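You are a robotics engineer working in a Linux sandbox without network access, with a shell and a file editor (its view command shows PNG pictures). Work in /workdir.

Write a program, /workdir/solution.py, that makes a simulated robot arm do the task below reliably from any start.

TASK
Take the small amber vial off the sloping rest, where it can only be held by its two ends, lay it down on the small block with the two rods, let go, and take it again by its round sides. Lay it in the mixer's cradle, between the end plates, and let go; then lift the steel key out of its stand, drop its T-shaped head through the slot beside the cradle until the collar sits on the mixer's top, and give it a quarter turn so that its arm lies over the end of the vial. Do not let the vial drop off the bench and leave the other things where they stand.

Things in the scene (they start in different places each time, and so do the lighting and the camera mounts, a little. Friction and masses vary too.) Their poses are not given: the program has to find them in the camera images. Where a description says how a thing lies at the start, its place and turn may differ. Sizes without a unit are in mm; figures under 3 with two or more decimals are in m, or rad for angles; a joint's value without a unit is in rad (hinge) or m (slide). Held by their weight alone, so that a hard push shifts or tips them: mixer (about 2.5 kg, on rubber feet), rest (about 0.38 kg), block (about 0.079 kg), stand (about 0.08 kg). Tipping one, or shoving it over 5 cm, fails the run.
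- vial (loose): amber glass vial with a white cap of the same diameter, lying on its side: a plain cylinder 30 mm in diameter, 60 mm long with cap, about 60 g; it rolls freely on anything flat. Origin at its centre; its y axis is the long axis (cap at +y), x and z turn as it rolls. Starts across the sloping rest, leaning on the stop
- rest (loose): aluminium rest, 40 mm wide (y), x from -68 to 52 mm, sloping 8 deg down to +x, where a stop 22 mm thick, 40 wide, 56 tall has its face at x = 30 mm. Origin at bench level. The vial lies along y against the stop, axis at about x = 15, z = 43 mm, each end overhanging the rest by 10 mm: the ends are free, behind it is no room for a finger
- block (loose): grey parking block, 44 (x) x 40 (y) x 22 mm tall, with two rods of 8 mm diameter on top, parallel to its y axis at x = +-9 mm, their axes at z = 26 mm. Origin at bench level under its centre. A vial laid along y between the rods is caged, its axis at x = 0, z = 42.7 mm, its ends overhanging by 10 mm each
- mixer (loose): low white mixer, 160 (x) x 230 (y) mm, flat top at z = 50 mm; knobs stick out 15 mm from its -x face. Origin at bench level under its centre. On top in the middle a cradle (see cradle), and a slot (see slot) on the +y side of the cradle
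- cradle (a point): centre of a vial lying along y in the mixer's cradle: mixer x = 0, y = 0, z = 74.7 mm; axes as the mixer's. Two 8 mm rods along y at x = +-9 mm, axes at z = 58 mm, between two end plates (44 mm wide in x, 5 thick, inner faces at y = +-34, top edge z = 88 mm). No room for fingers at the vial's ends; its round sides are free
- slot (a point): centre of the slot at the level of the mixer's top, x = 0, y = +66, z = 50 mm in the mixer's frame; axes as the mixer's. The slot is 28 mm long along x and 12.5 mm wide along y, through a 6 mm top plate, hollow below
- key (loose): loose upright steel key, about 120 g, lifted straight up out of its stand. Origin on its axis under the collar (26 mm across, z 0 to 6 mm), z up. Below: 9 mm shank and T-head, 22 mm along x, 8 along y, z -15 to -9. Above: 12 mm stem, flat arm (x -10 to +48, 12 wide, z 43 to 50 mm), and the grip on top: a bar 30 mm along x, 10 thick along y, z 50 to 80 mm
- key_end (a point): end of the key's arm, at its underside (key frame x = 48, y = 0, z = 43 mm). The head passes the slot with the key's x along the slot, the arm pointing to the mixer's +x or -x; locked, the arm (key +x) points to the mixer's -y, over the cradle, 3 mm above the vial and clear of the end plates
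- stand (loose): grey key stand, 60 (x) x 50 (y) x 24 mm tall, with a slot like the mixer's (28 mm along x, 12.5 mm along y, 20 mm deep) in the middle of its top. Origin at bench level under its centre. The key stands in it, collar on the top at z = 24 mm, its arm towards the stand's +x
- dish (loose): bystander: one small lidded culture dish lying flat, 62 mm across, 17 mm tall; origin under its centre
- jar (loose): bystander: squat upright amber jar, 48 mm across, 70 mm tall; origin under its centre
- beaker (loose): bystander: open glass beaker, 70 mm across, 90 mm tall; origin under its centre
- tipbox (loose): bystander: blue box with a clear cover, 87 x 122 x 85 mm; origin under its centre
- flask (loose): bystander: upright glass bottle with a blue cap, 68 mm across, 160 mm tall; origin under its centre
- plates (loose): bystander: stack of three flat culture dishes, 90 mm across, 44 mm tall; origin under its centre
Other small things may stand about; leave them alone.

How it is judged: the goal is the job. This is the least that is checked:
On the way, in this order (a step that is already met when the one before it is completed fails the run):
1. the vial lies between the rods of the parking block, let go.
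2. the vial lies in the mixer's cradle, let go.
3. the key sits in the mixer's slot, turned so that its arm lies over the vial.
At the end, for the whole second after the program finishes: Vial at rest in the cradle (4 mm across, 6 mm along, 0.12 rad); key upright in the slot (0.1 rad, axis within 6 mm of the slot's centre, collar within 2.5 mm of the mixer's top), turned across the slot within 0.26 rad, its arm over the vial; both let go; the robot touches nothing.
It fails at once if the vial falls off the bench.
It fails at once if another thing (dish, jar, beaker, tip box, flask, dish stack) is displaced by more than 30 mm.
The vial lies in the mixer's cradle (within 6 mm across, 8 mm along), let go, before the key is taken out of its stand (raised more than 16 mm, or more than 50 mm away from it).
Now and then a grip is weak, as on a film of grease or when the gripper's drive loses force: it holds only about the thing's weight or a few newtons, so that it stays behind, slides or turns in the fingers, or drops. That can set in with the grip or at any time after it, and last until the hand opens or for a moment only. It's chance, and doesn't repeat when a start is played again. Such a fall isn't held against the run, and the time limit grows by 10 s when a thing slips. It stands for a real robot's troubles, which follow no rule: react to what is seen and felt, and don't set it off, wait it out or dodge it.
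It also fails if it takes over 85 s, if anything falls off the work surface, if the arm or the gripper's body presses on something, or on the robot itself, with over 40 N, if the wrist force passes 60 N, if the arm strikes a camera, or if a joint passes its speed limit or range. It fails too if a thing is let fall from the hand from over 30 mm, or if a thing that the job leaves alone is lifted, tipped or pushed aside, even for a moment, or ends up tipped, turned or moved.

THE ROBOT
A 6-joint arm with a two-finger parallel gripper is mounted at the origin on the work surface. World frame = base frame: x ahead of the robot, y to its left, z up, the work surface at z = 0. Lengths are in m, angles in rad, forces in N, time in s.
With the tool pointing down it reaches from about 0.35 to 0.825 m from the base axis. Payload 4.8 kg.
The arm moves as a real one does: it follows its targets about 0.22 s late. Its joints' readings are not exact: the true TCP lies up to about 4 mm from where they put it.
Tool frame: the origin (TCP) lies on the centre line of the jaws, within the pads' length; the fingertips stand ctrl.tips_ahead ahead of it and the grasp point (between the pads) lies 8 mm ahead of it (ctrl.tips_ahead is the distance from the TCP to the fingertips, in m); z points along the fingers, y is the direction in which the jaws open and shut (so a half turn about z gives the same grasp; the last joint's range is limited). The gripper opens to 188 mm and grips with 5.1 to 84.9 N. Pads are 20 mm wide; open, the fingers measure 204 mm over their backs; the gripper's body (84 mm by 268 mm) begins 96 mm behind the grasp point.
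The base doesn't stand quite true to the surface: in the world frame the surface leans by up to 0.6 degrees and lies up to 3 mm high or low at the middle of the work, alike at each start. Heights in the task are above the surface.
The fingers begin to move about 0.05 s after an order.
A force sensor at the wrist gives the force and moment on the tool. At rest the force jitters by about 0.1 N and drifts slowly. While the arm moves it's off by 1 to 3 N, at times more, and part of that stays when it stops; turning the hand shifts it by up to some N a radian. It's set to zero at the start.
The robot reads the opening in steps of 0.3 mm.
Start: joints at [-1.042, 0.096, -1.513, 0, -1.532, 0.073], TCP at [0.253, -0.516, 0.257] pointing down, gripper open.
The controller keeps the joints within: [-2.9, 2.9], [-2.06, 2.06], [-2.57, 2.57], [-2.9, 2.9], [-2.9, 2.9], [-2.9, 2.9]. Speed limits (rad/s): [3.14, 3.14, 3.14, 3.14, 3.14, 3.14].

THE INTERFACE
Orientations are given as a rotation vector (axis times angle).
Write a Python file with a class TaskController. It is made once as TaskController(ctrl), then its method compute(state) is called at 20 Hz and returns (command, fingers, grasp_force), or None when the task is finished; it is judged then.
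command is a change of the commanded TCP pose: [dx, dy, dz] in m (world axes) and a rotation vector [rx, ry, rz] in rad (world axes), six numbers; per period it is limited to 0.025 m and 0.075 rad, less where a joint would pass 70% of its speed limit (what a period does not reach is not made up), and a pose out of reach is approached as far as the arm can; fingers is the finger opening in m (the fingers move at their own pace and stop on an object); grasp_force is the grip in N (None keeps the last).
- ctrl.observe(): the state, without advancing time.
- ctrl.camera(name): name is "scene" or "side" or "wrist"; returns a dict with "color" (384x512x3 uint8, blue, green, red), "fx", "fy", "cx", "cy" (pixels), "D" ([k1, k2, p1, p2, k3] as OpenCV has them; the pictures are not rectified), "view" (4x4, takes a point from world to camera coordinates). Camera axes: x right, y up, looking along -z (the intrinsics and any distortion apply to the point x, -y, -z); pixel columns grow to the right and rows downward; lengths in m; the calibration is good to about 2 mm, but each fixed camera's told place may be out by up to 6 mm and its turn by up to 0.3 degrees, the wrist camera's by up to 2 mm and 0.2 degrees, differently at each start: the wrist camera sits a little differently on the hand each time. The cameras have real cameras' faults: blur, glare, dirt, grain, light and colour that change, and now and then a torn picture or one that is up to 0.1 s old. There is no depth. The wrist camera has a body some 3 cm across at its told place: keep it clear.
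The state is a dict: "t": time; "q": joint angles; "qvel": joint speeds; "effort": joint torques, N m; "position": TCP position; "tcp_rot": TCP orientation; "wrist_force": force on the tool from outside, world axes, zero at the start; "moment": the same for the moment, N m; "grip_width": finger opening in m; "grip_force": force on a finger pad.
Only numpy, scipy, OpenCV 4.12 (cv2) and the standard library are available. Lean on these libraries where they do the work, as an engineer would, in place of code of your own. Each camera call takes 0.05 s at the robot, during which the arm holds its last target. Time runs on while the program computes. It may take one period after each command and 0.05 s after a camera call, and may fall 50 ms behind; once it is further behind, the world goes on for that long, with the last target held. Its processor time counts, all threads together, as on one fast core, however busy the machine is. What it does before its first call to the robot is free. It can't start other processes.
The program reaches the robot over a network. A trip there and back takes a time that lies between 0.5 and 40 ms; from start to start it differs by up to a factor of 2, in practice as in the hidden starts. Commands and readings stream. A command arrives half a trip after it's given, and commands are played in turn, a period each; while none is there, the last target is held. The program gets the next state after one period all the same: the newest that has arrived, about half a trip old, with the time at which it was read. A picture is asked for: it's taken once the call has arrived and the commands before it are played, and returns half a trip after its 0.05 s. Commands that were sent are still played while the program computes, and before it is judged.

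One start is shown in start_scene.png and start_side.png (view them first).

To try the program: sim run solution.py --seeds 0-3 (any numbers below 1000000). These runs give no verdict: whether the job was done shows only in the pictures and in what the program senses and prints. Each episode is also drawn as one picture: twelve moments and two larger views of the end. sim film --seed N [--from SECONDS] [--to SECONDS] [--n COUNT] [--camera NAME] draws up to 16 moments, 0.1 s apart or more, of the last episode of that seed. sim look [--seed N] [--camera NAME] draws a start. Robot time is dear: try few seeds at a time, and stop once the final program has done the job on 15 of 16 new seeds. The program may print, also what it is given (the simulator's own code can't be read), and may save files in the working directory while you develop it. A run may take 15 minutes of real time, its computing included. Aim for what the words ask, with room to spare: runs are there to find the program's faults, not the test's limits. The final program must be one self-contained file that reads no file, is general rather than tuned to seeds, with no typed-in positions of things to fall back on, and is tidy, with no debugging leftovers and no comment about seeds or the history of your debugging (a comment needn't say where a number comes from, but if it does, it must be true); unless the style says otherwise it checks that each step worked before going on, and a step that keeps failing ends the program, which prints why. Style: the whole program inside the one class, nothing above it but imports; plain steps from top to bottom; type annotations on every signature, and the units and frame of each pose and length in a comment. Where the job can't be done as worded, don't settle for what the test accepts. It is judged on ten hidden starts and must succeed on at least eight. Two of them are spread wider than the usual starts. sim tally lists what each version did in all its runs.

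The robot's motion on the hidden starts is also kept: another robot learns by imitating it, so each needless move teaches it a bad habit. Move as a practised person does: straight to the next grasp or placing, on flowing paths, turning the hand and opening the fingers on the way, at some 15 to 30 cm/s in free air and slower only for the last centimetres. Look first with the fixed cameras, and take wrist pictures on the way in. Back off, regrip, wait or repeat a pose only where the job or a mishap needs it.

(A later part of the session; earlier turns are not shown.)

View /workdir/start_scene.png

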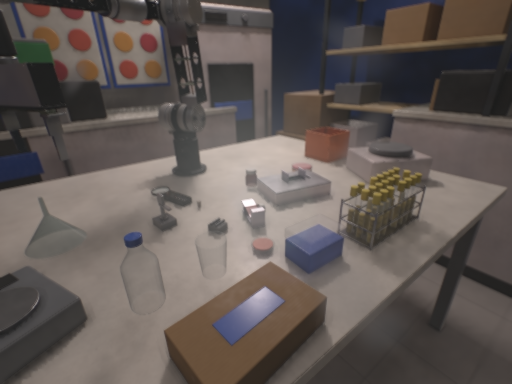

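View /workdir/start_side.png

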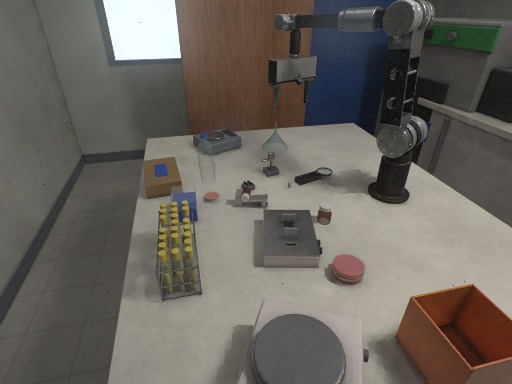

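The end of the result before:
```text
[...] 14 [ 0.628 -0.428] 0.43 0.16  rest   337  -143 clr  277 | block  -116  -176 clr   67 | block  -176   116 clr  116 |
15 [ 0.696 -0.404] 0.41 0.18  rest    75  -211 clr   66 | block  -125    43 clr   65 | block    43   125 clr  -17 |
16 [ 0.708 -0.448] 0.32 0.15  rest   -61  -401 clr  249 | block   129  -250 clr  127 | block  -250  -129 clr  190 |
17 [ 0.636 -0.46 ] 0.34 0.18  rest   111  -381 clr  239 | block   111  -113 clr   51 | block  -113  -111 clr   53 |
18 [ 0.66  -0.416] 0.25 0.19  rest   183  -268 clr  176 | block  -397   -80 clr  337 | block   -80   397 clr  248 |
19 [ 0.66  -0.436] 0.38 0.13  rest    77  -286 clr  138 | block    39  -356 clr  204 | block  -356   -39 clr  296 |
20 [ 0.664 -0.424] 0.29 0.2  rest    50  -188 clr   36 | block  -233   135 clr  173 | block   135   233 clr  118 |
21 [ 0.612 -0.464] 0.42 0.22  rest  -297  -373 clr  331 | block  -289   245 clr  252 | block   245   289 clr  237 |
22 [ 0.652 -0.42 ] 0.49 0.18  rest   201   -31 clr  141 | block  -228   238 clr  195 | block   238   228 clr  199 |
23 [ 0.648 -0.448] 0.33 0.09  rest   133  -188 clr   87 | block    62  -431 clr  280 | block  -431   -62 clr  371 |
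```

```bash
cd /workdir; cat > solution.py <<'E'
from typing import Any, Callable, Generator, Optional, Sequence

import cv2
import numpy as np
from scipy.spatial.transform import Rotation


class TaskController:
    """Moves the vial from the rest over the block into the mixer's cradle and locks the key over it.

    Lengths are in m, angles in rad and forces in N unless a comment says mm. A pose is a 4x4 matrix,
    in the world frame unless a comment names another. The hand frame has its origin at the grasp
    point, x towards the wrist camera, y along the jaws' travel and z up the fingers. A hand place is
    [x, y, z, yaw, pitch] of that frame in the world.
    """

    Steps = Generator[tuple, None, Any]  # yields one command a period

    class Mishap(Exception):
        """A step went wrong in a way that another try may mend."""

    PERIOD = 0.05  # s
    SPEED = 0.32  # m/s, peak in free air
    ACCELERATION = 1.3  # m/s^2, peak
    TURN_SPEED = 1.4  # rad/s, peak
    LEAD = 0.11  # s by which commands run ahead of the plan, to offset the arm's lag
    CREEP = 0.02  # m/s, while feeling for contact
    WRIST_RANGE = 2.8  # rad, usable range of the last joint
    GRASP_AHEAD = 0.008  # m from the TCP to the grasp point, along the fingers
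    CRUISE = 0.145  # m, world z of the grasp point in transit, empty or with the vial
    KEY_CRUISE = 0.19  # m, the same with the key hanging below the fingers
    GRIP = 20.0  # N
    TOUCH = 3.5  # N, rise of the upward force that counts as contact
    TRIES = 5

    ON_REST = (0.015, 0.0, 0.043)  # m, vial's centre in the rest's frame
    ON_BLOCK = (0.0, 0.0, 0.0427)  # m, vial's centre in the block's frame
    CRADLE = (0.0, 0.0, 0.0747)  # m, vial's centre in the mixer's frame
    SLOT = (0.0, 0.066, 0.050)  # m, seated key's origin in the mixer's frame
    IN_STAND = (0.0, 0.0, 0.024)  # m, key's origin in the stand's frame
    KEY_HOLD = (0.004, 0.0, 0.064)  # m, grasp point in the key's frame, above its centre of mass

    # Evidence maps of a picture: 0 to 7 are edges by direction, then these.
    DARK, LIGHT, AMBER, BLUE, HOLE = range(8, 13)

    def __init__(self, ctrl: Any) -> None:
        cv2.setNumThreads(1)
        self.ctrl = ctrl
        self.shapes = self._make_shapes()
        self.patches = self._make_patches()
        self.templates = {name: self._make_templates(name) for name in self.patches}
        self.state: dict = {}
        self.poses: dict[str, np.ndarray] = {}  # pose of each thing, m, world
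        self.others: dict[str, list] = {}  # runner-up poses from the fixed cameras, m, world
        self.held: Optional[str] = None
        self.held_width = 0.0  # m, jaw opening on the held thing
        self.grip = np.eye(4)  # pose of the held thing, m, hand frame
        self.camera_shift = np.zeros(3)  # m, hand frame, correction of the wrist camera's told place
        self.goal = np.zeros(5)  # hand place at which the moves under way will end
        self.planned = np.zeros(5)  # hand place planned for this period
        self.sent = np.eye(4)  # commanded hand pose, m, world
        self.moves: list[list] = []  # overlapping moves: [change of hand place, periods, periods left]
        self.opening = 0.188  # m, commanded jaw opening
        self.job = self._job()

    def compute(self, state: dict) -> Optional[tuple]:
        self.state = state
        return next(self.job, None)

    # ------------------------------------------------------------------ the job

    def _job(self) -> Steps:
        yield from self._survey()
        for title, step, find in (
            ("park the vial on the block", self._park_vial, self._find_vial),
            ("lay the vial in the cradle", self._load_cradle, self._find_vial),
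            ("lock the key", self._lock_key, self._find_key),
        ):
            for attempt in range(self.TRIES):
                try:
                    if attempt and not self.held:
                        yield from find()
                    yield from step()
                    break
                except self.Mishap as mishap:
                    print(f"{self.state['t']:.1f} s, trying to {title}: {mishap}")
            else:
                print(f"Stopped: could not {title} in {self.TRIES} tries.")
                return
        yield from self._finish_moves()
        print("Done: the vial lies in the cradle under the locked key.")

    def _park_vial(self) -> Steps:
        if not self.held:
            yield from self._take_vial(by_ends=True)
        yield from self._lay_vial("block", self.ON_BLOCK)

    def _load_cradle(self) -> Steps:
        if not self.held:
            yield from self._take_vial(by_ends=False)
        yield from self._lay_vial("mixer", self.CRADLE)

    def _lock_key(self) -> Steps:
        if not self.held:
            yield from self._take_key()
        yield from self._insert_key()
        yield from self._turn_key()

    def _take_vial(self, by_ends: bool) -> Steps:
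        width = 0.060 if by_ends else 0.030  # m between the pads
        on_rest = np.linalg.norm(self._at("rest", self.ON_REST) - self.poses["vial"][:3, 3]) < 0.01

        def grasp() -> np.ndarray:
            vial = self.poses["vial"]
            yaw = self._hand_yaw(vial[:3, 3], self._yaw(vial) + (0 if by_ends else np.pi / 2), np.pi)
            return np.r_[vial[:3, 3], yaw, self._lean(vial[:3, 3], yaw)]

        def look(picture: dict) -> bool:
            if on_rest:
                if not self._sight(picture, "rest"):
                    return False
                self.poses["vial"] = self.poses["rest"] @ self._pose(*self.ON_REST)
            return self._sight_vial(picture)

        self.opening = width + 0.022
        yield from self._approach(grasp, look, "vial", self.CRUISE, 0.11)
        yield from self._grasp(grasp(), "vial", width)

    def _lay_vial(self, base: str, seat: Sequence[float]) -> Steps:
        """Lay the held vial on the rods of `base`; `seat` is its centre there, m, in the base's frame."""
        by_ends = self.held_width > 0.045

        def place() -> np.ndarray:
            centre = self._at(base, seat)  # m, world
            yaw = self._hand_yaw(centre, self._yaw(self.poses[base]) + (0 if by_ends else np.pi / 2), np.pi)
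            pitch = self._lean(centre, yaw) if by_ends else np.arctan(self.grip[2, 1] / self.grip[0, 1])
            return self._place_holding(centre, yaw, pitch)

        def look(picture: dict) -> bool:
            self._sight_held(picture)
            return self._sight(picture, base)

        yield from self._approach(place, look, base, self.CRUISE, 0.125)
        self.seen_from = self._hand()
        high = yield from self._lower(place())
        if high > 0.007:
            yield from self._back_off(0.03)
            raise self.Mishap(f"the vial met something {high * 1e3:.0f} mm above its seat")
        picture = yield from self._let_go(0.016, 0.045)
        seen = self._sight_vial(picture)
        off = self._relative(self.poses[base], self.poses["vial"])[:3, 3] - seat  # m, base's frame
        if not seen or (np.abs(off) > (0.004, 0.006, 0.007)).any():
            raise self.Mishap("the vial does not lie between the rods")

    def _take_key(self) -> Steps:
        def grasp() -> np.ndarray:
            hold = self._at("key", self.KEY_HOLD)  # m, world
            return np.r_[hold, self._hand_yaw(hold, self._yaw(self.poses["key"]), 2 * np.pi), 0.0]

        def look(picture: dict) -> bool:
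            seen = self._sight(picture, "stand")
            self.poses["key"] = self.poses["stand"] @ self._pose(*self.IN_STAND)
            return seen

        self.opening = 0.036
        yield from self._approach(grasp, look, "key", self.CRUISE, 0.135)
        yield from self._grasp(grasp(), "key", 0.010)

    def _insert_key(self) -> Steps:
        def place() -> np.ndarray:
            slot = self._at("mixer", self.SLOT)  # m, world
            yaw = self._hand_yaw(slot, self._yaw(self.poses["mixer"]), 2 * np.pi)
            return self._place_holding(slot, yaw, np.arctan(-self.grip[0, 2] / self.grip[2, 2]))

        def look(picture: dict) -> bool:
            self._sight_held(picture)
            return self._sight(picture, "mixer")

        before = self.poses["mixer"].copy()
        yield from self._approach(place, look, "mixer", self.KEY_CRUISE, 0.16)
        self._calibrate_camera(before)
        high = yield from self._lower(place(), 0.020)
        if high > 0.004:
            yield from self._back_off(0.02)
            raise self.Mishap(f"the key stopped {high * 1e3:.0f} mm above its seat")

    def _turn_key(self) -> Steps:
        axis = (self._frame(self.goal) @ self.grip)[:3, 3]  # m, world, on the key's axis
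        start, periods = self.goal[3], 36
        for k in range(1, periods + 1):
            yaw = start - np.pi / 2 * self._ease(k / periods)
            self.goal = self._place_holding(axis, yaw, self.goal[4])
            yield from self._tick()
        yield from self._wait(4)
        picture = yield from self._let_go(0.02, 0.05)
        self._sight(picture, "mixer")
        key, quality = self._fit(picture, "key", self.poses["key"], (0.002, 0.002, 0.002, 0.02, 0.02, 0.1))
        print(self._relative(self.poses["mixer"], key), quality)

    def _find_vial(self) -> Steps:
        yield from self._back_off(0.05)

    def _find_key(self) -> Steps:
        yield from self._back_off(0.05)

    # ------------------------------------------------------------------ handling

    def _approach(
        self, target: Callable[[], np.ndarray], look: Callable[[dict], bool], name: str, cruise: float, hover: float
    ) -> Steps:
        """Travel to above the hand place `target()`, which `look` corrects from wrist pictures on the way.

        `cruise` and `hover` are the grasp point's world z, m, in transit and on arrival.
        """
        far = np.linalg.norm(target()[:2] - self.goal[:2]) > 0.03
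        height = cruise if far else max(self.goal[2], target()[2] + 0.045)
        self._move_to_height(max(height, min(self.goal[2], 0.2)))
        while self.planned[2] < height - (0.04 if far else 0.015):
            yield from self._tick()
        periods = self._move_over(target())
        yield from self._wait(periods - 8)
        if far:
            if look(self._picture("wrist")):
                self._move_over(target(), 8)
            self._move_to_height(hover, 14)
        for _ in range(4):
            while any(change[[0, 1, 3]].any() for change, _, _ in self.moves):
                yield from self._tick()
            yield from self._wait(3)
            if look(self._picture("wrist")):
                change = target() - self.goal
                if np.linalg.norm(change[:2]) < 0.008 and abs(change[3]) < 0.12:
                    return
                self._move_over(target())
        raise self.Mishap(f"the {name} is not seen where it should be")

    def _grasp(self, place: np.ndarray, name: str, width: float) -> Steps:
        """Go down to the hand place and close on a thing that is `width` m thick."""
        self._move_over(place, 6)
        self._move_to_height(place[2], 12)
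        yield from self._finish_moves()
        while self._hand()[2, 3] > place[2] + 0.003 and self.state["wrist_force"][2] < 10:
            yield from self._tick()
        self.opening = 0.0
        for _ in range(20):
            last = self.state["grip_width"]
            yield from self._tick()
            if self.state["grip_width"] < width + 0.005 and last - self.state["grip_width"] < 0.0005:
                break
        if abs(self.state["grip_width"] - width) > 0.004:
            self.opening = width + 0.022
            raise self.Mishap(f"the jaws closed to {self.state['grip_width'] * 1e3:.0f} mm, not on the {name}")
        self.held, self.held_width = name, self.state["grip_width"]
        self.grip = self._relative(self._hand(), self.poses[name])
        self.grip[1, 3] = 0.0

    def _lower(self, place: np.ndarray, slow: float = 0.006) -> Steps:
        """Lower the held thing until it touches, creeping the last `slow` m to the hand place.

        Returns the height above that place, m, at which the hand stopped.
        """
        self._move_over(place, 6)
        self._move_to_height(place[2] + slow, 10)
        floor = place[2] - 0.003  # m, world z
        forces = [self.state["wrist_force"][2]]
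        for _ in range(120):
            if all(left <= 2 for _, _, left in self.moves):
                self.goal[2] = max(self.goal[2] - self.CREEP * self.PERIOD, floor)
            yield from self._tick()
            height, force = self._hand()[2, 3], self.state["wrist_force"][2]
            near = height < place[2] + slow + 0.004
            if force - np.median(forces[-10:]) > self.TOUCH * (1 if near else 2) or height < floor + 0.001:
                break
            forces.append(force)
        self._halt(height)
        yield from self._tick()
        return height - place[2]

    def _let_go(self, wider: float, rise: float) -> Steps:
        """Open the jaws by `wider` m, take a wrist picture and start to rise by `rise` m."""
        self.poses[self.held] = self._hand() @ self.grip
        self.held, self.opening = None, self.held_width + wider
        for _ in range(12):
            yield from self._tick()
            if self.state["grip_width"] > self.opening - 0.003:
                break
        picture = self._picture("wrist")
        self._move_to_height(self.goal[2] + rise)
        yield from self._wait(3)
        return picture

    def _back_off(self, rise: float) -> Steps:
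        """Rise by `rise` m."""
        self._move_to_height(self.goal[2] + rise)
        yield from self._finish_moves()

    def _place_holding(self, point: np.ndarray, yaw: float, pitch: float) -> np.ndarray:
        """Hand place that puts the held thing's origin at `point` (m, world)."""
        turn = self._frame(np.r_[0, 0, 0, yaw, pitch])[:3, :3]
        return np.r_[point - turn @ self.grip[:3, 3], yaw, pitch]

    def _hand_yaw(self, point: np.ndarray, yaw: float, symmetry: float) -> float:
        """The equivalent of `yaw` nearest the hand's own that the last joint allows at `point` (m, world)."""
        options = yaw + symmetry * np.arange(-3, 4)
        joint = np.abs(self._base_angle(point) - options)
        cost = np.abs(options - self.goal[3]) + 100 * np.maximum(joint - self.WRIST_RANGE, 0)
        return float(options[cost.argmin()])

    @staticmethod
    def _base_angle(point: np.ndarray) -> float:
        """First joint's angle with the hand over `point` (m, world); the wrist is set 0.042 m aside."""
        return float(np.arctan2(point[1], point[0]) + 0.042 / np.hypot(point[0], point[1]))

    def _lean(self, point: np.ndarray, yaw: float) -> float:
        """Least pitch that keeps the gripper's body off the flask's cap when grasping at `point` (m, world)."""
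        ahead, aside, _ = self._relative(self._pose(*point, yaw), self.poses["flask"])[:3, 3]  # m, level hand frame
        room = 0.034  # m from the flask's axis: its cap and a margin
        for pitch in np.arange(0.0, 0.55, 0.05):
            edge = 0.042 * np.cos(pitch) - 0.096 * np.sin(pitch)  # m, body's lower edge towards the flask
            if np.hypot(max(abs(ahead) - edge, 0), max(abs(aside) - 0.134, 0)) > room:
                break
        return float(-np.sign(ahead) * pitch)

    # ------------------------------------------------------------------ motion

    def _move(self, change: np.ndarray, least: int = 4) -> int:
        """Add a smooth move of the hand place to those under way; returns how many periods it takes."""
        distance, turn = np.linalg.norm(change[:3]), np.linalg.norm(change[3:])
        time = np.pi * max(
            distance / self.SPEED / 2, np.sqrt(distance / self.ACCELERATION / 2), turn / self.TURN_SPEED / 2, np.sqrt(turn / 12)
        )
        periods = max(int(np.ceil(time / self.PERIOD)), least)
        self.moves.append([change, periods, periods])
        self.goal = self.goal + change
        return periods

    def _move_over(self, place: np.ndarray, least: int = 4) -> int:
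        return self._move((place - self.goal) * (1, 1, 0, 1, 1), least)

    def _move_to_height(self, z: float, least: int = 4) -> int:
        return self._move(np.array([0, 0, z - self.goal[2], 0, 0]), least)

    def _halt(self, z: float) -> None:
        """Drop the moves under way and stay at world height `z`, m."""
        self.moves = []
        self.planned[2] = z
        self.goal = self.planned.copy()

    def _finish_moves(self) -> Steps:
        while self.moves:
            yield from self._tick()

    def _wait(self, periods: int) -> Steps:
        for _ in range(periods):
            yield from self._tick()

    def _tick(self) -> Steps:
        """Send one period of the moves under way, and check that a held thing is still there."""
        for move in self.moves:
            move[2] -= 1
        self.moves = [move for move in self.moves if move[2]]
        place = self.goal - sum(change * self._ease(left / periods) for change, periods, left in self.moves)
        wanted = self._frame(place + (place - self.planned) * self.LEAD / self.PERIOD)
        self.planned = place
        to_tcp = np.array([0, 0, self.GRASP_AHEAD, 1])  # m, hand frame
        shift = ((wanted - self.sent) @ to_tcp)[:3]
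        turn = Rotation.from_matrix(wanted[:3, :3] @ self.sent[:3, :3].T).as_rotvec()
        shift *= 0.0245 / max(np.linalg.norm(shift), 0.0245)
        turn *= 0.074 / max(np.linalg.norm(turn), 0.074)
        tcp = (self.sent @ to_tcp)[:3] + shift
        self.sent[:3, :3] = Rotation.from_rotvec(turn).as_matrix() @ self.sent[:3, :3]
        self.sent[:3, 3] = tcp - self.sent[:3, 2] * self.GRASP_AHEAD
        yield np.r_[shift, turn], self.opening, self.GRIP
        if self.held and self.state["grip_width"] < self.held_width - 0.005:
            name, self.held = self.held, None
            self.opening = self.held_width + 0.022
            raise self.Mishap(f"the {name} slipped out of the fingers")

    def _hand(self) -> np.ndarray:
        """Hand pose as the joints read it, m, world."""
        pose = np.eye(4)
        pose[:3, :3] = Rotation.from_rotvec(self.state["tcp_rot"]).as_matrix() * (1, -1, -1)
        pose[:3, 3] = self.state["position"] - pose[:3, 2] * self.GRASP_AHEAD
        return pose

    @staticmethod
    def _ease(share: float) -> float:
        return (1 - np.cos(np.pi * share)) / 2

    # ------------------------------------------------------------------ finding things

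    def _survey(self) -> Steps:
        """Find everything roughly, within about a centimetre, in the two fixed cameras."""
        pictures = [self._picture("scene"), self._picture("side")]
        places = self._busy_places(pictures)  # m, world
        # Half length and width of each footprint, m; easy things first, and each is then masked out.
        for name, half in (
            ("mixer", (0.08, 0.115)),
            ("stand", (0.03, 0.025)),
            ("rest", (0.06, 0.02)),
            ("jar", (0.024, 0.024)),
            ("block", (0.022, 0.02)),
            ("flask", (0.034, 0.034)),
        ):
            self.poses[name], *self.others[name] = (pose for _, pose in self._search(pictures, name, places))
            local = self._apply(np.linalg.inv(self.poses[name]), places)  # m, thing's frame
            places = places[(np.abs(local[:, :2]) > np.add(half, 0.025)).any(axis=1)]
            for picture in pictures:
                self._mask(picture, self.shapes[name], self.poses[name])
        self.poses["vial"] = self.poses["rest"] @ self._pose(*self.ON_REST)
        self.poses["key"] = self.poses["stand"] @ self._pose(*self.IN_STAND)
        yield np.zeros(6), self.opening, self.GRIP
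        self.sent = self._hand()
        self.goal = np.r_[self.sent[:3, 3], self._yaw(self.sent), 0.0]
        self.planned = self.goal.copy()

    def _sight(self, picture: dict, name: str) -> bool:
        """Measure a standing thing in a wrist picture, near where it is believed to be."""
        pose = self.poses[name]
        radius = {"block": 0.028, "stand": 0.048, "rest": 0.068, "mixer": 0.14}[name]  # m
        yaws = self._yaw(pose) + (np.arange(-7, 8) * 0.003 / radius + np.arange(4)[:, None] * np.pi / 2).ravel()
        places = np.mgrid[-6:7, -6:7, 0:1].reshape(3, -1).T * 0.003 + pose[:3, 3]  # m, world
        score = self._match([picture], name, places, yaws)
        i, j = np.unravel_index(score.argmax(), score.shape)
        lean = 0.005 if name == "mixer" else 0.0
        spread = (0.004, 0.004, 0.0005 if name == "block" else 0.002, lean, lean, 0.1)
        pose, quality = self._fit(picture, name, self._pose(*places[i], yaws[j]), spread)
        self.score = score[i, j]
        if quality < 0.25:
            return False
        self.poses[name] = pose
        return True

    def _sight_vial(self, picture: dict) -> bool:
        """Measure the lying vial in a wrist picture, near where it is believed to be."""
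        pose = self._pose(*self.poses["vial"][:3, 3], self._yaw(self.poses["vial"]))
        pose, quality = self._fit(picture, "vial", pose, (0.003, 0.003, 0.001, 0, 0, 0.05))
        if quality < 0.25:
            return False
        self.poses["vial"] = pose
        return True

    def _sight_held(self, picture: dict) -> None:
        """Measure how the held thing sits in the fingers."""
        hand = picture["hand"]
        picture = dict(picture, screens=picture["screens"][:1])
        pose, quality = self._fit(picture, self.held, hand @ self.grip, (0.002, 0.002, 0.001, 0.0, 0.0, 0.01))
        self.grip = self._relative(hand, pose)

    def _calibrate_camera(self, before: np.ndarray) -> None:
        hand = self._hand()
        moved = self._at("mixer", self.SLOT) - self._apply(before, np.array(self.SLOT))
        error = np.linalg.solve((hand - self.seen_from)[:2, :2], moved[:2])
        print("camera error", error * 1e3, moved * 1e3)

    # ------------------------------------------------------------------ pictures

    def _picture(self, camera: str) -> dict:
        """Take a picture and add its eye point (m, world), its evidence maps and what screens its view."""
        picture = dict(self.ctrl.camera(camera), screens=[], scale=1.0, rows=384)
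        if camera == "wrist":
            # The picture's own view tells where the hand was, through the camera's fixed mount.
            mount = self._pose(0.0683, 0.0175, 0.1907)  # m, hand frame
            mount[:3, :3] = Rotation.from_euler("zy", (-np.pi / 2, 0.219)).as_matrix()
            eye = np.linalg.inv(picture["view"])
            hand = eye @ np.linalg.inv(mount)
            eye[:3, 3] += hand[:3, :3] @ self.camera_shift
            picture.update(view=np.linalg.inv(eye), hand=hand, scale=0.5, rows=305)
            picture["screens"].append((self._fingers(), hand))
            if self.held:
                picture["screens"].append((self.shapes[self.held], hand @ self.grip))
        picture["eye"] = np.linalg.inv(picture["view"])[:3, 3]
        picture["maps"] = self._evidence(picture["color"], picture["scale"])
        picture["maps"][:, int(picture["rows"] * picture["scale"]) :] = 0
        for shape, pose in picture["screens"]:
            self._mask(picture, shape, pose)
        return picture

    @staticmethod
    def _evidence(color: np.ndarray, scale: float) -> np.ndarray:
        """Maps of directed edges and of tones, all relative to the local light."""
        color = cv2.resize(color, None, fx=scale, fy=scale, interpolation=cv2.INTER_AREA)
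        log = np.log(cv2.GaussianBlur(color.astype(np.float32), (0, 0), 0.7) + 12)
        gx, gy = cv2.Sobel(log, -1, 1, 0, scale=1 / 8), cv2.Sobel(log, -1, 0, 1, scale=1 / 8)
        xx, yy, xy = (cv2.transform(product, np.full((1, 3), 1 / 3)) for product in (gx * gx, gy * gy, gx * gy))
        power = xx + yy
        norm = power + 0.6 * cv2.GaussianBlur(power, (0, 0), 2) + 0.02**2 + 3 * np.median(power[::4, ::4])
        cos, sin = (xx - yy) / norm, 2 * xy / norm
        edges = [np.cos(angle) * cos + np.sin(angle) * sin for angle in np.arange(8, dtype=np.float32) * np.pi / 4]
        edges = [cv2.GaussianBlur(np.maximum(edge, 0.3 * edge), (0, 0), 0.7) for edge in edges]
        bench = cv2.resize(color, None, fx=0.25, fy=0.25, interpolation=cv2.INTER_AREA)
        bench = cv2.resize(cv2.medianBlur(cv2.dilate(bench, np.ones((3, 3))), 15), None, fx=4, fy=4)
        b, g, r = cv2.split(log - np.log(bench.astype(np.float32) + 12))
        dark = np.clip(-np.maximum(np.maximum(b, g), r) / 0.9, 0, 1)
        red, blue = r - (g + b) / 2, b - (g + r) / 2
        amber = np.clip((red - cv2.blur(red, (15, 15))) / 0.15, 0, 1) * np.clip(-g / 0.4, 0, 1)
        blue = np.clip((blue - cv2.blur(blue, (21, 21))) / 0.3, 0, 1)
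        hole = np.clip((cv2.blur(g, (13, 13)) - g) / 0.4, -1, 1)
        return np.stack(edges + [dark, 1 - dark, amber, blue, hole]).astype(np.float32)

    def _mask(self, picture: dict, shape: list, pose: np.ndarray) -> None:
        """Make the evidence neutral where a known shape at `pose` (m, world) covers the picture."""
        mask = np.zeros(picture["maps"].shape[1:], np.uint8)
        for part in shape:
            pixels = self._project(picture, self._apply(pose, part["edges"].reshape(-1, 3)), picture["scale"])
            cv2.fillConvexPoly(mask, cv2.convexHull(np.round(pixels).astype(np.int32)), 1)
        neutral = np.array([0.15] * 8 + [0.5, 0.8, 0, 0, 0])
        picture["maps"][:, cv2.dilate(mask, np.ones((3, 3))) > 0] = neutral[:, None]

    def _busy_places(self, pictures: list) -> np.ndarray:
        """Bench points in reach (m, world) at which every picture shows more than bare bench."""
        places = np.mgrid[0.2:0.88:0.006, -0.6:0.6:0.006, 0:1].reshape(3, -1).T
        reach = np.hypot(places[:, 0], places[:, 1])
        places = places[(reach > 0.3) & (reach < 0.88)]
        for picture in pictures:
            busy = cv2.blur(picture["maps"][:8].max(axis=0), (13, 13))
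            pixels = np.round(self._project(picture, places + (0, 0, 0.02))).astype(int)
            inside = (pixels > 20).all(axis=1) & (pixels < (492, 364)).all(axis=1)
            places = places[inside][busy[pixels[inside, 1], pixels[inside, 0]] > 0.1]
        return places

    def _search(self, pictures: list, name: str, places: np.ndarray) -> list:
        """The best few (score, pose) of a thing standing at any of `places` (m, world), best first."""
        yaws = np.arange({"block": 12, "jar": 1, "flask": 1}.get(name, 24)) * np.pi / 12
        tiles = np.floor(places[:, :2] / 0.1).astype(int) @ (1, 100)
        score = np.zeros((len(places), len(yaws)))
        for tile in np.unique(tiles):
            score[tiles == tile] = self._match(pictures, name, places[tiles == tile], yaws)
        found = []
        for _ in range(6):
            i, j = np.unravel_index(score.argmax(), score.shape)
            near = np.linalg.norm(places - places[i], axis=1) < 0.025
            score[np.ix_(near, np.cos(yaws - yaws[j]) > 0.8)] = -1
            fine_places = places[i] + np.mgrid[-3:4, -3:4, 0:1].reshape(3, -1).T * 0.0025
            fine_yaws = yaws[j] + (np.linspace(-0.2, 0.2, 9) + [[0], [np.pi]]).ravel()
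            # Between two turns that look alike from afar, the one facing away from the robot is preferred.
            fine = self._match(pictures, name, fine_places, fine_yaws) + 0.02 * np.cos(fine_yaws)
            i, j = np.unravel_index(fine.argmax(), fine.shape)
            found.append((fine[i, j], self._pose(*fine_places[i], fine_yaws[j])))
        return sorted(found, key=lambda item: -item[0])

    def _match(self, pictures: list, name: str, places: np.ndarray, yaws: np.ndarray) -> np.ndarray:
        """Score of a thing's template for each of the nearby `places` (m, world) and each yaw."""
        centre, patches = places.mean(axis=0), self.patches[name]
        turns = Rotation.from_euler("z", -yaws).as_matrix()
        score = 0
        for picture in pictures:
            scale, (_, rows, columns) = picture["scale"], picture["maps"].shape
            x, y, z = picture["eye"] - centre
            elevation = int(np.clip(round(np.degrees(np.arctan2(z, np.hypot(x, y))) / 10) - 2, 0, 6))
            azimuth = np.round((np.arctan2(y, x) - yaws) * 18 / np.pi).astype(int) % 36
            strokes = self._project(picture, self.templates[name][elevation, azimuth] @ turns[:, None] + centre, scale)
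            along = strokes[:, 1] - strokes[:, 0]
            directions = np.round(np.arctan2(along[..., 0], -along[..., 1]) * 8 / np.pi).astype(int) % 8
            pixels = np.hstack([strokes[:, 0], self._project(picture, patches[:, :3] @ turns + centre, scale)])
            channels = np.hstack([directions, np.tile(patches[:, 3].astype(int), (len(yaws), 1))])
            weights = np.r_[np.full(along.shape[1], 1 / along.shape[1]), patches[:, 4]].astype(np.float32)
            # Over a small area a change of place only shifts the template in the picture.
            anchors = self._project(picture, np.vstack([centre, places]) + patches[:, :3].mean(axis=0) * (0, 0, 1), scale)
            shifts = np.round(anchors[1:]).astype(int) @ (1, columns)
            cells = np.round(pixels - anchors[0]).astype(int) @ (1, columns) + channels * rows * columns
            score = score + picture["maps"].take(shifts[:, None, None] + cells, mode="clip") @ weights
        return score / len(pictures)

    def _fit(
        self, picture: dict, name: str, pose: np.ndarray, spread: Sequence[float], reaches: Sequence[int] = (6, 4, 2)
    ) -> tuple[np.ndarray, float]:
        """Pull a shape's outline from `pose` (m, world) onto the picture's edges.

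        `spread` is how unsure the pose is along (m) and about (rad) the thing's own axes; `reaches` are
        the search distances of the passes, in pixels. Returns the pose and the share of outline confirmed.
        """
        image = np.sqrt(picture["color"].astype(np.float32) + 8)
        spread, moved = np.array(spread), np.zeros(6)
        for reach in reaches:
            eye = self._apply(np.linalg.inv(pose), picture["eye"])  # m, thing's frame
            local, along = self._outline(self.shapes[name], eye, 0.004 if name == "mixer" else 0.0015)
            points = self._apply(pose, local)  # m, world
            pixels = self._project(picture, points)
            along = self._project(picture, points + 1e-4 * along @ pose[:3, :3].T) - pixels
            length = np.linalg.norm(along, axis=1)
            seen = (pixels > 6).all(axis=1) & (pixels < (505, picture["rows"])).all(axis=1) & (length > 0.03)
            for shape, screen in picture["screens"]:
                inverse = np.linalg.inv(screen)
                seen &= ~self._hidden(shape, self._apply(inverse, points), self._apply(inverse, picture["eye"]))
            if seen.sum() < 20:
                return pose, 0.0
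            local, points, pixels, along = local[seen], points[seen], pixels[seen], along[seen] / length[seen, None]
            across = along[:, ::-1] * (-1, 1)
            axes = np.eye(3)[:, None]
            motions = np.vstack([axes + 0 * local, np.cross(axes, local)]) @ pose[:3, :3].T
            jacobian = ((self._project(picture, points + 1e-4 * motions) - pixels) * across).sum(axis=2).T * 1e4 * spread
            offsets, strengths = self._edges_across(image, pixels, along, across, reach)
            step = np.zeros(6)
            for blur in np.linspace(0.6 * reach, max(0.25 * reach, 0.6), 5):
                likely = strengths * np.exp(-0.5 * ((offsets - (jacobian @ step)[:, None]) / blur) ** 2)
                weights = 0.3 * likely / (likely.sum(axis=1, keepdims=True) + 0.25)
                normal = (jacobian.T * weights.sum(axis=1)) @ jacobian + np.eye(6)
                step = np.linalg.solve(normal, jacobian.T @ (weights * offsets).sum(axis=1) - moved)
            moved += step
            change = self._pose(*(step * spread)[:3])
            change[:3, :3] = Rotation.from_rotvec((step * spread)[3:]).as_matrix()
            pose = pose @ change
        return pose, float(likely.max(axis=1).mean())

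    @staticmethod
    def _edges_across(
        image: np.ndarray, pixels: np.ndarray, along: np.ndarray, across: np.ndarray, reach: int
    ) -> tuple[np.ndarray, np.ndarray]:
        """Offsets (pixels) and strengths (0 to 1) of the edges on a short line across each outline point."""
        offsets = np.arange(-reach - 1.5, reach + 1.6, 0.5)
        lines = pixels[:, None] + offsets[:, None] * across[:, None]
        profile = sum(
            cv2.remap(image, (lines + aside * along[:, None]).astype(np.float32), None, cv2.INTER_LINEAR) / 3
            for aside in (-1.5, 0, 1.5)
        )
        slope = np.linalg.norm(profile[:, 4:] - profile[:, :-4], axis=2)
        before, here, after = slope[:, :-2], slope[:, 1:-1], slope[:, 2:]
        peak = (here >= before) & (here > after)
        offsets = offsets[3:-3] + 0.25 * (before - after) / np.minimum(before - 2 * here + after, -1e-6)
        strengths = here**2 / (here**2 + 0.6**2) * here / (slope.max(axis=1, keepdims=True) + 1e-6)
        return offsets * peak, strengths * peak

    @staticmethod
    def _project(picture: dict, points: np.ndarray, scale: float = 1.0) -> np.ndarray:
        """Pixels of `points` (m, world, any leading shape) in the picture resized by `scale`."""
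        seen = points @ picture["view"][:3, :3].T + picture["view"][:3, 3]  # m, camera frame
        depth = np.maximum(-seen[..., 2], 1e-3)
        x, y = seen[..., 0] / depth, -seen[..., 1] / depth
        k1, k2, p1, p2, k3 = picture["D"]
        r2 = np.minimum(x * x + y * y, 1.5)
        radial = 1 + r2 * (k1 + r2 * (k2 + r2 * k3))
        column = picture["fx"] * (x * radial + 2 * p1 * x * y + p2 * (r2 + 2 * x * x)) + picture["cx"]
        row = picture["fy"] * (y * radial + 2 * p2 * x * y + p1 * (r2 + 2 * y * y)) + picture["cy"]
        return (np.stack([column, row], axis=-1) + 0.5) * scale - 0.5

    # ------------------------------------------------------------------ shapes

    def _make_shapes(self) -> dict[str, list]:
        """Each thing as boxes and cylinders, written in mm in its own frame."""
        box, cylinder = self._box, self._cylinder

        def vial(x: float, z: float) -> list:
            return [cylinder((x, -8, z), 1, 15, 44), cylinder((x, 22, z), 1, 15, 16)]

        def key(z: float) -> list:
            return [
                box((0, 0, z - 12), (22, 8, 6)),
                cylinder((0, 0, z + 3), 2, 13, 6),
                cylinder((0, 0, z + 24.5), 2, 6, 37),
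                box((19, 0, z + 46.5), (58, 12, 7)),
                box((0, 0, z + 65), (30, 10, 30)),
            ]

        return {
            "vial": vial(0, 0),
            "key": key(0),
            "rest": [box((41, 0, 28), (22, 40, 56)), box((-19, 0, 29.6), (99, 40, 6), 8), *vial(15, 43)],
            "block": [box((0, 0, 11), (44, 40, 22)), *(cylinder((x, 0, 26), 1, 4, 40) for x in (-9, 9))],
            "stand": [box((0, 0, 12), (60, 50, 24)), *key(24)],
            "mixer": [
                box((0, 0, 25), (160, 230, 50)),
                box((0, 66, 50), (28, 12.5, 0)),
                *(box((0, y, 69), (44, 5, 38)) for y in (-36.5, 36.5)),
                *(cylinder((x, 0, 58), 1, 4, 68) for x in (-9, 9)),
            ],
            "jar": [cylinder((0, 0, 27), 2, 24, 54), cylinder((0, 0, 62), 2, 23, 16)],
            "flask": [cylinder((0, 0, 151), 2, 17, 18)],
        }

    def _make_patches(self) -> dict[str, np.ndarray]:
        """Points of known tone on and round each thing: rows of x, y, z (written in mm, own frame), map, weight."""

        def ring(radius: float, z: float, tone: int, weight: float) -> list:
            return [(radius * np.cos(a), radius * np.sin(a), z, tone, weight / 12) for a in np.arange(12) * np.pi / 6]

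        patches = {
            "vial": [(0, y, 5, self.AMBER, 0.08) for y in (-24, -16, -8, 0)] + [(0, 24, 5, self.LIGHT, 0.1)],
            "rest": [(15, y, 54, self.AMBER, 0.04) for y in (-24, -16, -8, 0)],
            "block": ring(12, 20, self.DARK, 0.4) + ring(52, 12, self.LIGHT, 0.6),
            "stand": ring(18, 14, self.DARK, 0.2)
            + ring(70, 15, self.LIGHT, 0.15)
            + ring(45, 95, self.LIGHT, 0.1)
            + [(0, 0, z, self.DARK, 0.03) for z in (45, 60, 80, 95)]
            + [(side * x, 0, 70, self.HOLE, side * 0.03) for x in (28, 40) for side in (-1, 1)],
            "mixer": [(x, side * 66, 50, self.HOLE, side * 0.03) for x in (-6, 6) for side in (-1, 1)],
            "jar": ring(10, 30, self.AMBER, 0.2) + ring(10, 66, self.LIGHT, 0.1),
            "flask": ring(9, 153, self.BLUE, 0.6) + ring(45, 153, self.BLUE, -0.6),
        }
        return {name: np.array(rows) * (1e-3, 1e-3, 1e-3, 1, 1) for name, rows in patches.items()}

    def _make_templates(self, name: str) -> np.ndarray:
        """Short strokes (m, own frame) along a thing's outline, for eyes every 10 degrees round and above it."""
        count = 96 if name in ("rest", "stand", "mixer") else 48
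        templates = np.zeros((7, 36, 2, count, 3))
        for i, j in np.ndindex(7, 36):
            eye = Rotation.from_euler("yz", (-20 - 10 * i, 10 * j), degrees=True).apply((1, 0, 0))
            points, along = self._outline(self.shapes[name], eye, 0.002)
            pick = np.linspace(0, len(points) - 1, count).astype(int)
            templates[i, j] = points[pick], points[pick] + 1e-3 * along[pick]
        return templates

    def _fingers(self) -> list:
        """The fingers at their present opening, with a margin, written in mm in the hand frame."""
        inner = self.state["grip_width"] * 500 - 1
        return [
            self._box((0, side * (inner + thick / 2), z), (wide, thick, tall))
            for side in (-1, 1)
            for wide, thick, z, tall in ((24, 14, 10, 46), (30, 34, 65, 70))
        ]

    @staticmethod
    def _box(centre: Sequence[float], size: Sequence[float], pitch: float = 0.0) -> dict:
        """A box given in mm and degrees, as bounding planes and edges in m, all in the thing's frame."""
        centre, half = np.array(centre) / 1e3, np.array(size) / 2e3
        axes = Rotation.from_euler("y", pitch, degrees=True).as_matrix().T
        normals = np.vstack([axes, -axes])
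        signs = np.array([[(-1, a, b), (1, a, b)] for a in (-1, 1) for b in (-1, 1)])
        edges = np.vstack([np.roll(signs, k, axis=2) for k in range(3)]) * half @ axes + centre
        return {"planes": np.c_[normals, normals @ centre + np.tile(half, 2)], "edges": edges, "round": None}

    @staticmethod
    def _cylinder(centre: Sequence[float], axis: int, radius: float, length: float) -> dict:
        """A cylinder given in mm, as bounding planes and rim edges in m, all in the thing's frame."""
        centre, radius, half = np.array(centre) / 1e3, radius / 1e3, length / 2e3
        w, u, v = np.roll(np.eye(3), -axis, axis=0)
        angles = np.linspace(0, 2 * np.pi, 25)[:, None]
        ring = np.cos(angles) * u + np.sin(angles) * v
        normals = np.vstack([ring[:-1:2], w, -w])
        planes = np.c_[normals, normals @ centre + np.r_[np.full(12, 0.97 * radius), half, half]]
        rim = np.stack([ring[:-1], ring[1:]], axis=1) * radius + centre
        return {"planes": planes, "edges": np.vstack([rim - half * w, rim + half * w]), "round": (centre, w, radius, half)}

    def _outline(self, shape: list, eye: np.ndarray, spacing: float) -> tuple[np.ndarray, np.ndarray]:
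        """Points `spacing` m apart on the edges seen from `eye`, and their directions (m, thing's frame)."""
        edges = [part["edges"] for part in shape]
        for centre, axis, radius, half in (part["round"] for part in shape if part["round"]):
            out = eye - centre - axis * ((eye - centre) @ axis)
            distance = np.linalg.norm(out)
            cos = min(radius / distance, 1.0)
            out, aside = out / distance * cos, np.cross(axis, out) / distance * np.sqrt(1 - cos**2)
            edges.append([[centre + radius * (out + s * aside) + e * half * axis for e in (-1, 1)] for s in (-1, 1)])
        edges = np.vstack(edges)
        spans = edges[:, 1] - edges[:, 0]
        lengths = np.linalg.norm(spans, axis=1)
        ends = np.cumsum(lengths)
        marks = np.arange(spacing / 2, ends[-1], spacing)
        index = np.searchsorted(ends, marks)
        along = spans[index] / lengths[index, None]
        points = edges[index, 1] - along * (ends[index] - marks)[:, None]
        seen = ~self._hidden(shape, points, eye)
        return points[seen], along[seen]

    @staticmethod
    def _hidden(shape: list, points: np.ndarray, eye: np.ndarray) -> np.ndarray:
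        """Which `points` a shape hides from `eye` (m, the shape's frame)."""
        planes = np.vstack([part["planes"] for part in shape])
        starts = np.cumsum([0] + [len(part["planes"]) for part in shape[:-1]])
        rate = (eye - points) @ planes[:, :3].T + 1e-12
        crossing = (planes[:, 3] - 3e-4 - points @ planes[:, :3].T) / rate
        enter = np.maximum.reduceat(np.where(rate < 0, crossing, 0), starts, axis=1)
        leave = np.minimum.reduceat(np.where(rate > 0, crossing, 1), starts, axis=1)
        return (np.maximum(enter, 0) < leave).any(axis=1)

    # ------------------------------------------------------------------ geometry

    def _at(self, name: str, point: Sequence[float]) -> np.ndarray:
        """World position, m, of a point given in a thing's frame."""
        return self._apply(self.poses[name], np.array(point))

    @staticmethod
    def _pose(x: float, y: float, z: float, yaw: float = 0.0) -> np.ndarray:
        cos, sin = np.cos(yaw), np.sin(yaw)
        return np.array([[cos, -sin, 0, x], [sin, cos, 0, y], [0, 0, 1, z], [0, 0, 0, 1.0]])

    def _frame(self, place: np.ndarray) -> np.ndarray:
        """Pose of a hand place, m, world."""
        pose = self._pose(*place[:3])
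        pose[:3, :3] = Rotation.from_euler("ZY", place[3:]).as_matrix()
        return pose

    @staticmethod
    def _yaw(pose: np.ndarray) -> float:
        """Turn about the vertical, read from the pose's y axis."""
        return float(np.arctan2(-pose[0, 1], pose[1, 1]))

    @staticmethod
    def _apply(pose: np.ndarray, points: np.ndarray) -> np.ndarray:
        return points @ pose[:3, :3].T + pose[:3, 3]

    @staticmethod
    def _relative(frame: np.ndarray, pose: np.ndarray) -> np.ndarray:
        """`pose` as seen from `frame`."""
        return np.linalg.solve(frame, pose)
E
cat > dev/wrap.py <<'E'

import pickle as _pk, time as _tm, os as _os
_Base = TaskController
class TaskController(_Base):
    def __init__(s, ctrl):
        s.L=[]; s.P=[]; s.F=[]; s.ev=[]; s.score=0
        super().__init__(ctrl)
        np.set_printoptions(precision=3,suppress=True,linewidth=200)
    def compute(s, st):
        t=_tm.process_time()
        try: r=super().compute(st)
        except Exception:
            import traceback; print(traceback.format_exc()); r=None
        s.L.append(dict(st=st,planned=s.planned.copy(),hand=s._hand(),held=s.held,opening=s.opening,cpu=_tm.process_time()-t))
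        if r is None or st['t']>84:
            n=len(_os.listdir('runs'))
            _pk.dump(dict(L=s.L,P=s.P,F=s.F,poses=s.poses),open(f'runs/{n}.pkl','wb')); print('saved run',n)
            return None
        return r
    def _picture(s,cam):
        p=super()._picture(cam); p['id']=len(s.P); p['t']=s.state['t']; p['cam']=cam; p['st']=s.state; p['held']=s.held; p['grip']=s.grip.copy()
        s.P.append({k:v for k,v in p.items() if k!='maps'}); return p
    def _fit(s,pic,name,pose,spread,*a,**k):
        r=super()._fit(pic,name,pose,spread,*a,**k)
        s.F.append(dict(id=pic['id'],name=name,start=pose,pose=r[0],q=r[1],spread=spread,held=s.held)); return r
E
cat > dev/go.sh <<'E'
#!/bin/bash
cd /workdir; mkdir -p runs; cat solution.py dev/wrap.py $2 > dev/run.py; sim run dev/run.py --seeds $1
E
chmod +x dev/go.sh
cat > dev/off.py <<'E'
import sys;sys.path.insert(0,'.')
import pickle,time,numpy as np
from solution import TaskController as T
from scipy.spatial.transform import Rotation as R
np.set_printoptions(precision=3,suppress=True,linewidth=200)
class C:
    def camera(s,n): return s.d[n]
c=C();t=time.time();v=T(c);print(time.time()-t)
for i in range(24):
    c.d=pickle.load(open(f'data/start{i}.pkl','rb'));v.state=c.d['state']
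    t=time.process_time();list(v._survey())
    print(i,round(time.process_time()-t,2),*[f"{n[0]} {p[0,3]:.3f},{p[1,3]:6.3f},{v._yaw(p):5.2f} |" for n,p in v.poses.items() if n not in('vial','key','jar')])
print(v._relative(v._hand(),v._picture('wrist')['hand']))
E
export OMP_NUM_THREADS=1 OPENBLAS_NUM_THREADS=1; python3 dev/off.py
```

```text
1.1447851657867432
0 0.85 m 0.500, 0.107,-0.21 | s 0.440,-0.368,-0.31 | r 0.543,-0.109, 0.42 | b 0.407,-0.168,-0.42 | f 0.877,-0.085, 0.15 |
1 0.93 m 0.558, 0.193, 0.21 | s 0.627,-0.189, 0.00 | r 0.500,-0.006,-0.26 | b 0.566,-0.318, 0.10 | f 0.643,-0.424,-0.15 |
2 0.84 m 0.578, 0.271,-0.21 | s 0.497, 0.001, 0.11 | r 0.676,-0.119,-0.21 | b 0.584,-0.270,-0.26 | f 0.646,-0.445, 0.15 |
3 0.9 m 0.552, 0.168, 0.05 | s 0.458,-0.098, 0.37 | r 0.491,-0.336,-0.26 | b 0.565,-0.212,-0.06 | f 0.677,-0.436, 0.00 |
4 0.99 m 0.543, 0.189,-0.21 | s 0.593,-0.146,-0.31 | r 0.435,-0.021,-0.69 | b 0.610,-0.260,-0.16 | f 0.627,-0.407, 0.00 |
5 0.68 m 0.491, 0.282,-0.10 | s 0.407,-0.192, 0.36 | r 0.584, 0.010,-0.36 | b 0.548,-0.065,-0.42 | f 0.877,-0.085, 0.05 |
6 0.89 m 0.531, 0.161,-0.15 | s 0.410,-0.141,-0.05 | r 0.517,-0.359, 0.05 | b 0.668,-0.084,-0.26 | f 0.651,-0.448, 0.20 |
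7 0.91 m 0.508, 0.289,-0.05 | s 0.422, 0.012, 0.31 | r 0.620,-0.246,-0.26 | b 0.549,-0.118, 0.47 | f 0.698,-0.460,-0.05 |
8 0.97 m 0.500, 0.108,-0.21 | s 0.608,-0.216, 0.20 | r 0.552,-0.376,-0.84 | b 0.500,-0.063, 0.11 | f 0.646,-0.464, 0.20 |
9 0.9 m 0.643, 0.081, 0.11 | s 0.536,-0.354, 0.31 | r 0.542,-0.118, 0.47 | b 0.507,-0.236,-0.59 | f 0.883,-0.061, 0.15 |
10 0.94 m 0.584, 0.258,-0.16 | s 0.452,-0.024, 0.47 | r 0.562,-0.029, 0.84 | b 0.578,-0.162,-0.10 | f 0.655,-0.421, 0.05 |
11 0.91 m 0.525, 0.224, 0.16 | s 0.446,-0.102,-0.21 | r 0.606,-0.120, 0.00 | b 0.538,-0.325,-0.20 | f 0.676,-0.442, 0.20 |
12 0.9 m 0.487, 0.341,-0.16 | s 0.590,-0.009,-0.10 | r 0.553,-0.140,-0.64 | b 0.476,-0.216,-0.10 | f 0.620,-0.454, 0.10 |
13 0.83 m 0.554, 0.336,-0.26 | s 0.480,-0.144, 0.36 | r 0.644,-0.135, 0.05 | b 0.428,-0.030, 0.31 | f 0.613,-0.457, 0.00 |
14 0.96 m 0.627, 0.156,-0.10 | s 0.518,-0.336,-0.10 | r 0.413,-0.111,-0.62 | b 0.627,-0.223, 0.64 | f 0.633,-0.421, 0.00 |
15 0.8 m 0.658, 0.136, 0.16 | s 0.536,-0.138, 0.00 | r 0.566,-0.218, 0.26 | b 0.604,-0.314,-0.36 | f 0.699,-0.424,-0.05 |
16 0.87 m 0.602, 0.206,-0.05 | s 0.646,-0.107, 0.46 | r 0.528,-0.084, 0.62 | b 0.560,-0.204, 0.00 | f 0.714,-0.472, 0.20 |
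17 0.87 m 0.564, 0.163,-0.21 | s 0.630,-0.181, 0.16 | r 0.510,-0.080, 0.00 | b 0.536,-0.342,-0.06 | f 0.642,-0.486, 0.00 |
18 0.89 m 0.524, 0.201,-0.21 | s 0.594,-0.162,-0.52 | r 0.435,-0.176, 0.00 | b 0.536,-0.032, 1.62 | f 0.660,-0.403,-0.05 |
19 0.89 m 0.579, 0.258,-0.10 | s 0.627,-0.066,-0.47 | r 0.500,-0.186, 0.21 | b 0.530,-0.099,-0.10 | f 0.660,-0.448, 0.05 |
20 0.91 m 0.518, 0.175, 0.00 | s 0.428,-0.122, 0.26 | r 0.599,-0.236, 0.05 | b 0.456,-0.254,-0.31 | f 0.673,-0.436, 0.15 |
21 0.85 m 0.582, 0.215, 0.10 | s 0.522,-0.231, 0.26 | r 0.696,-0.006, 0.42 | b 0.450,-0.122,-0.42 | f 0.617,-0.478,-0.15 |
22 0.89 m 0.499, 0.244,-0.21 | s 0.560,-0.096,-0.16 | r 0.471,-0.296,-0.42 | b 0.464,-0.152,-0.16 | f 0.652,-0.415, 0.00 |
23 0.8 m 0.554, 0.259,-0.21 | s 0.432,-0.024, 0.16 | r 0.626,-0.210,-0.57 | b 0.607,-0.013, 0.06 | f 0.654,-0.445, 0.20 |
[[ 1.     0.001  0.001 -0.   ]
 [-0.001  1.    -0.001  0.   ]
 [-0.001  0.001  1.    -0.001]
 [ 0.     0.     0.     1.   ]]
```

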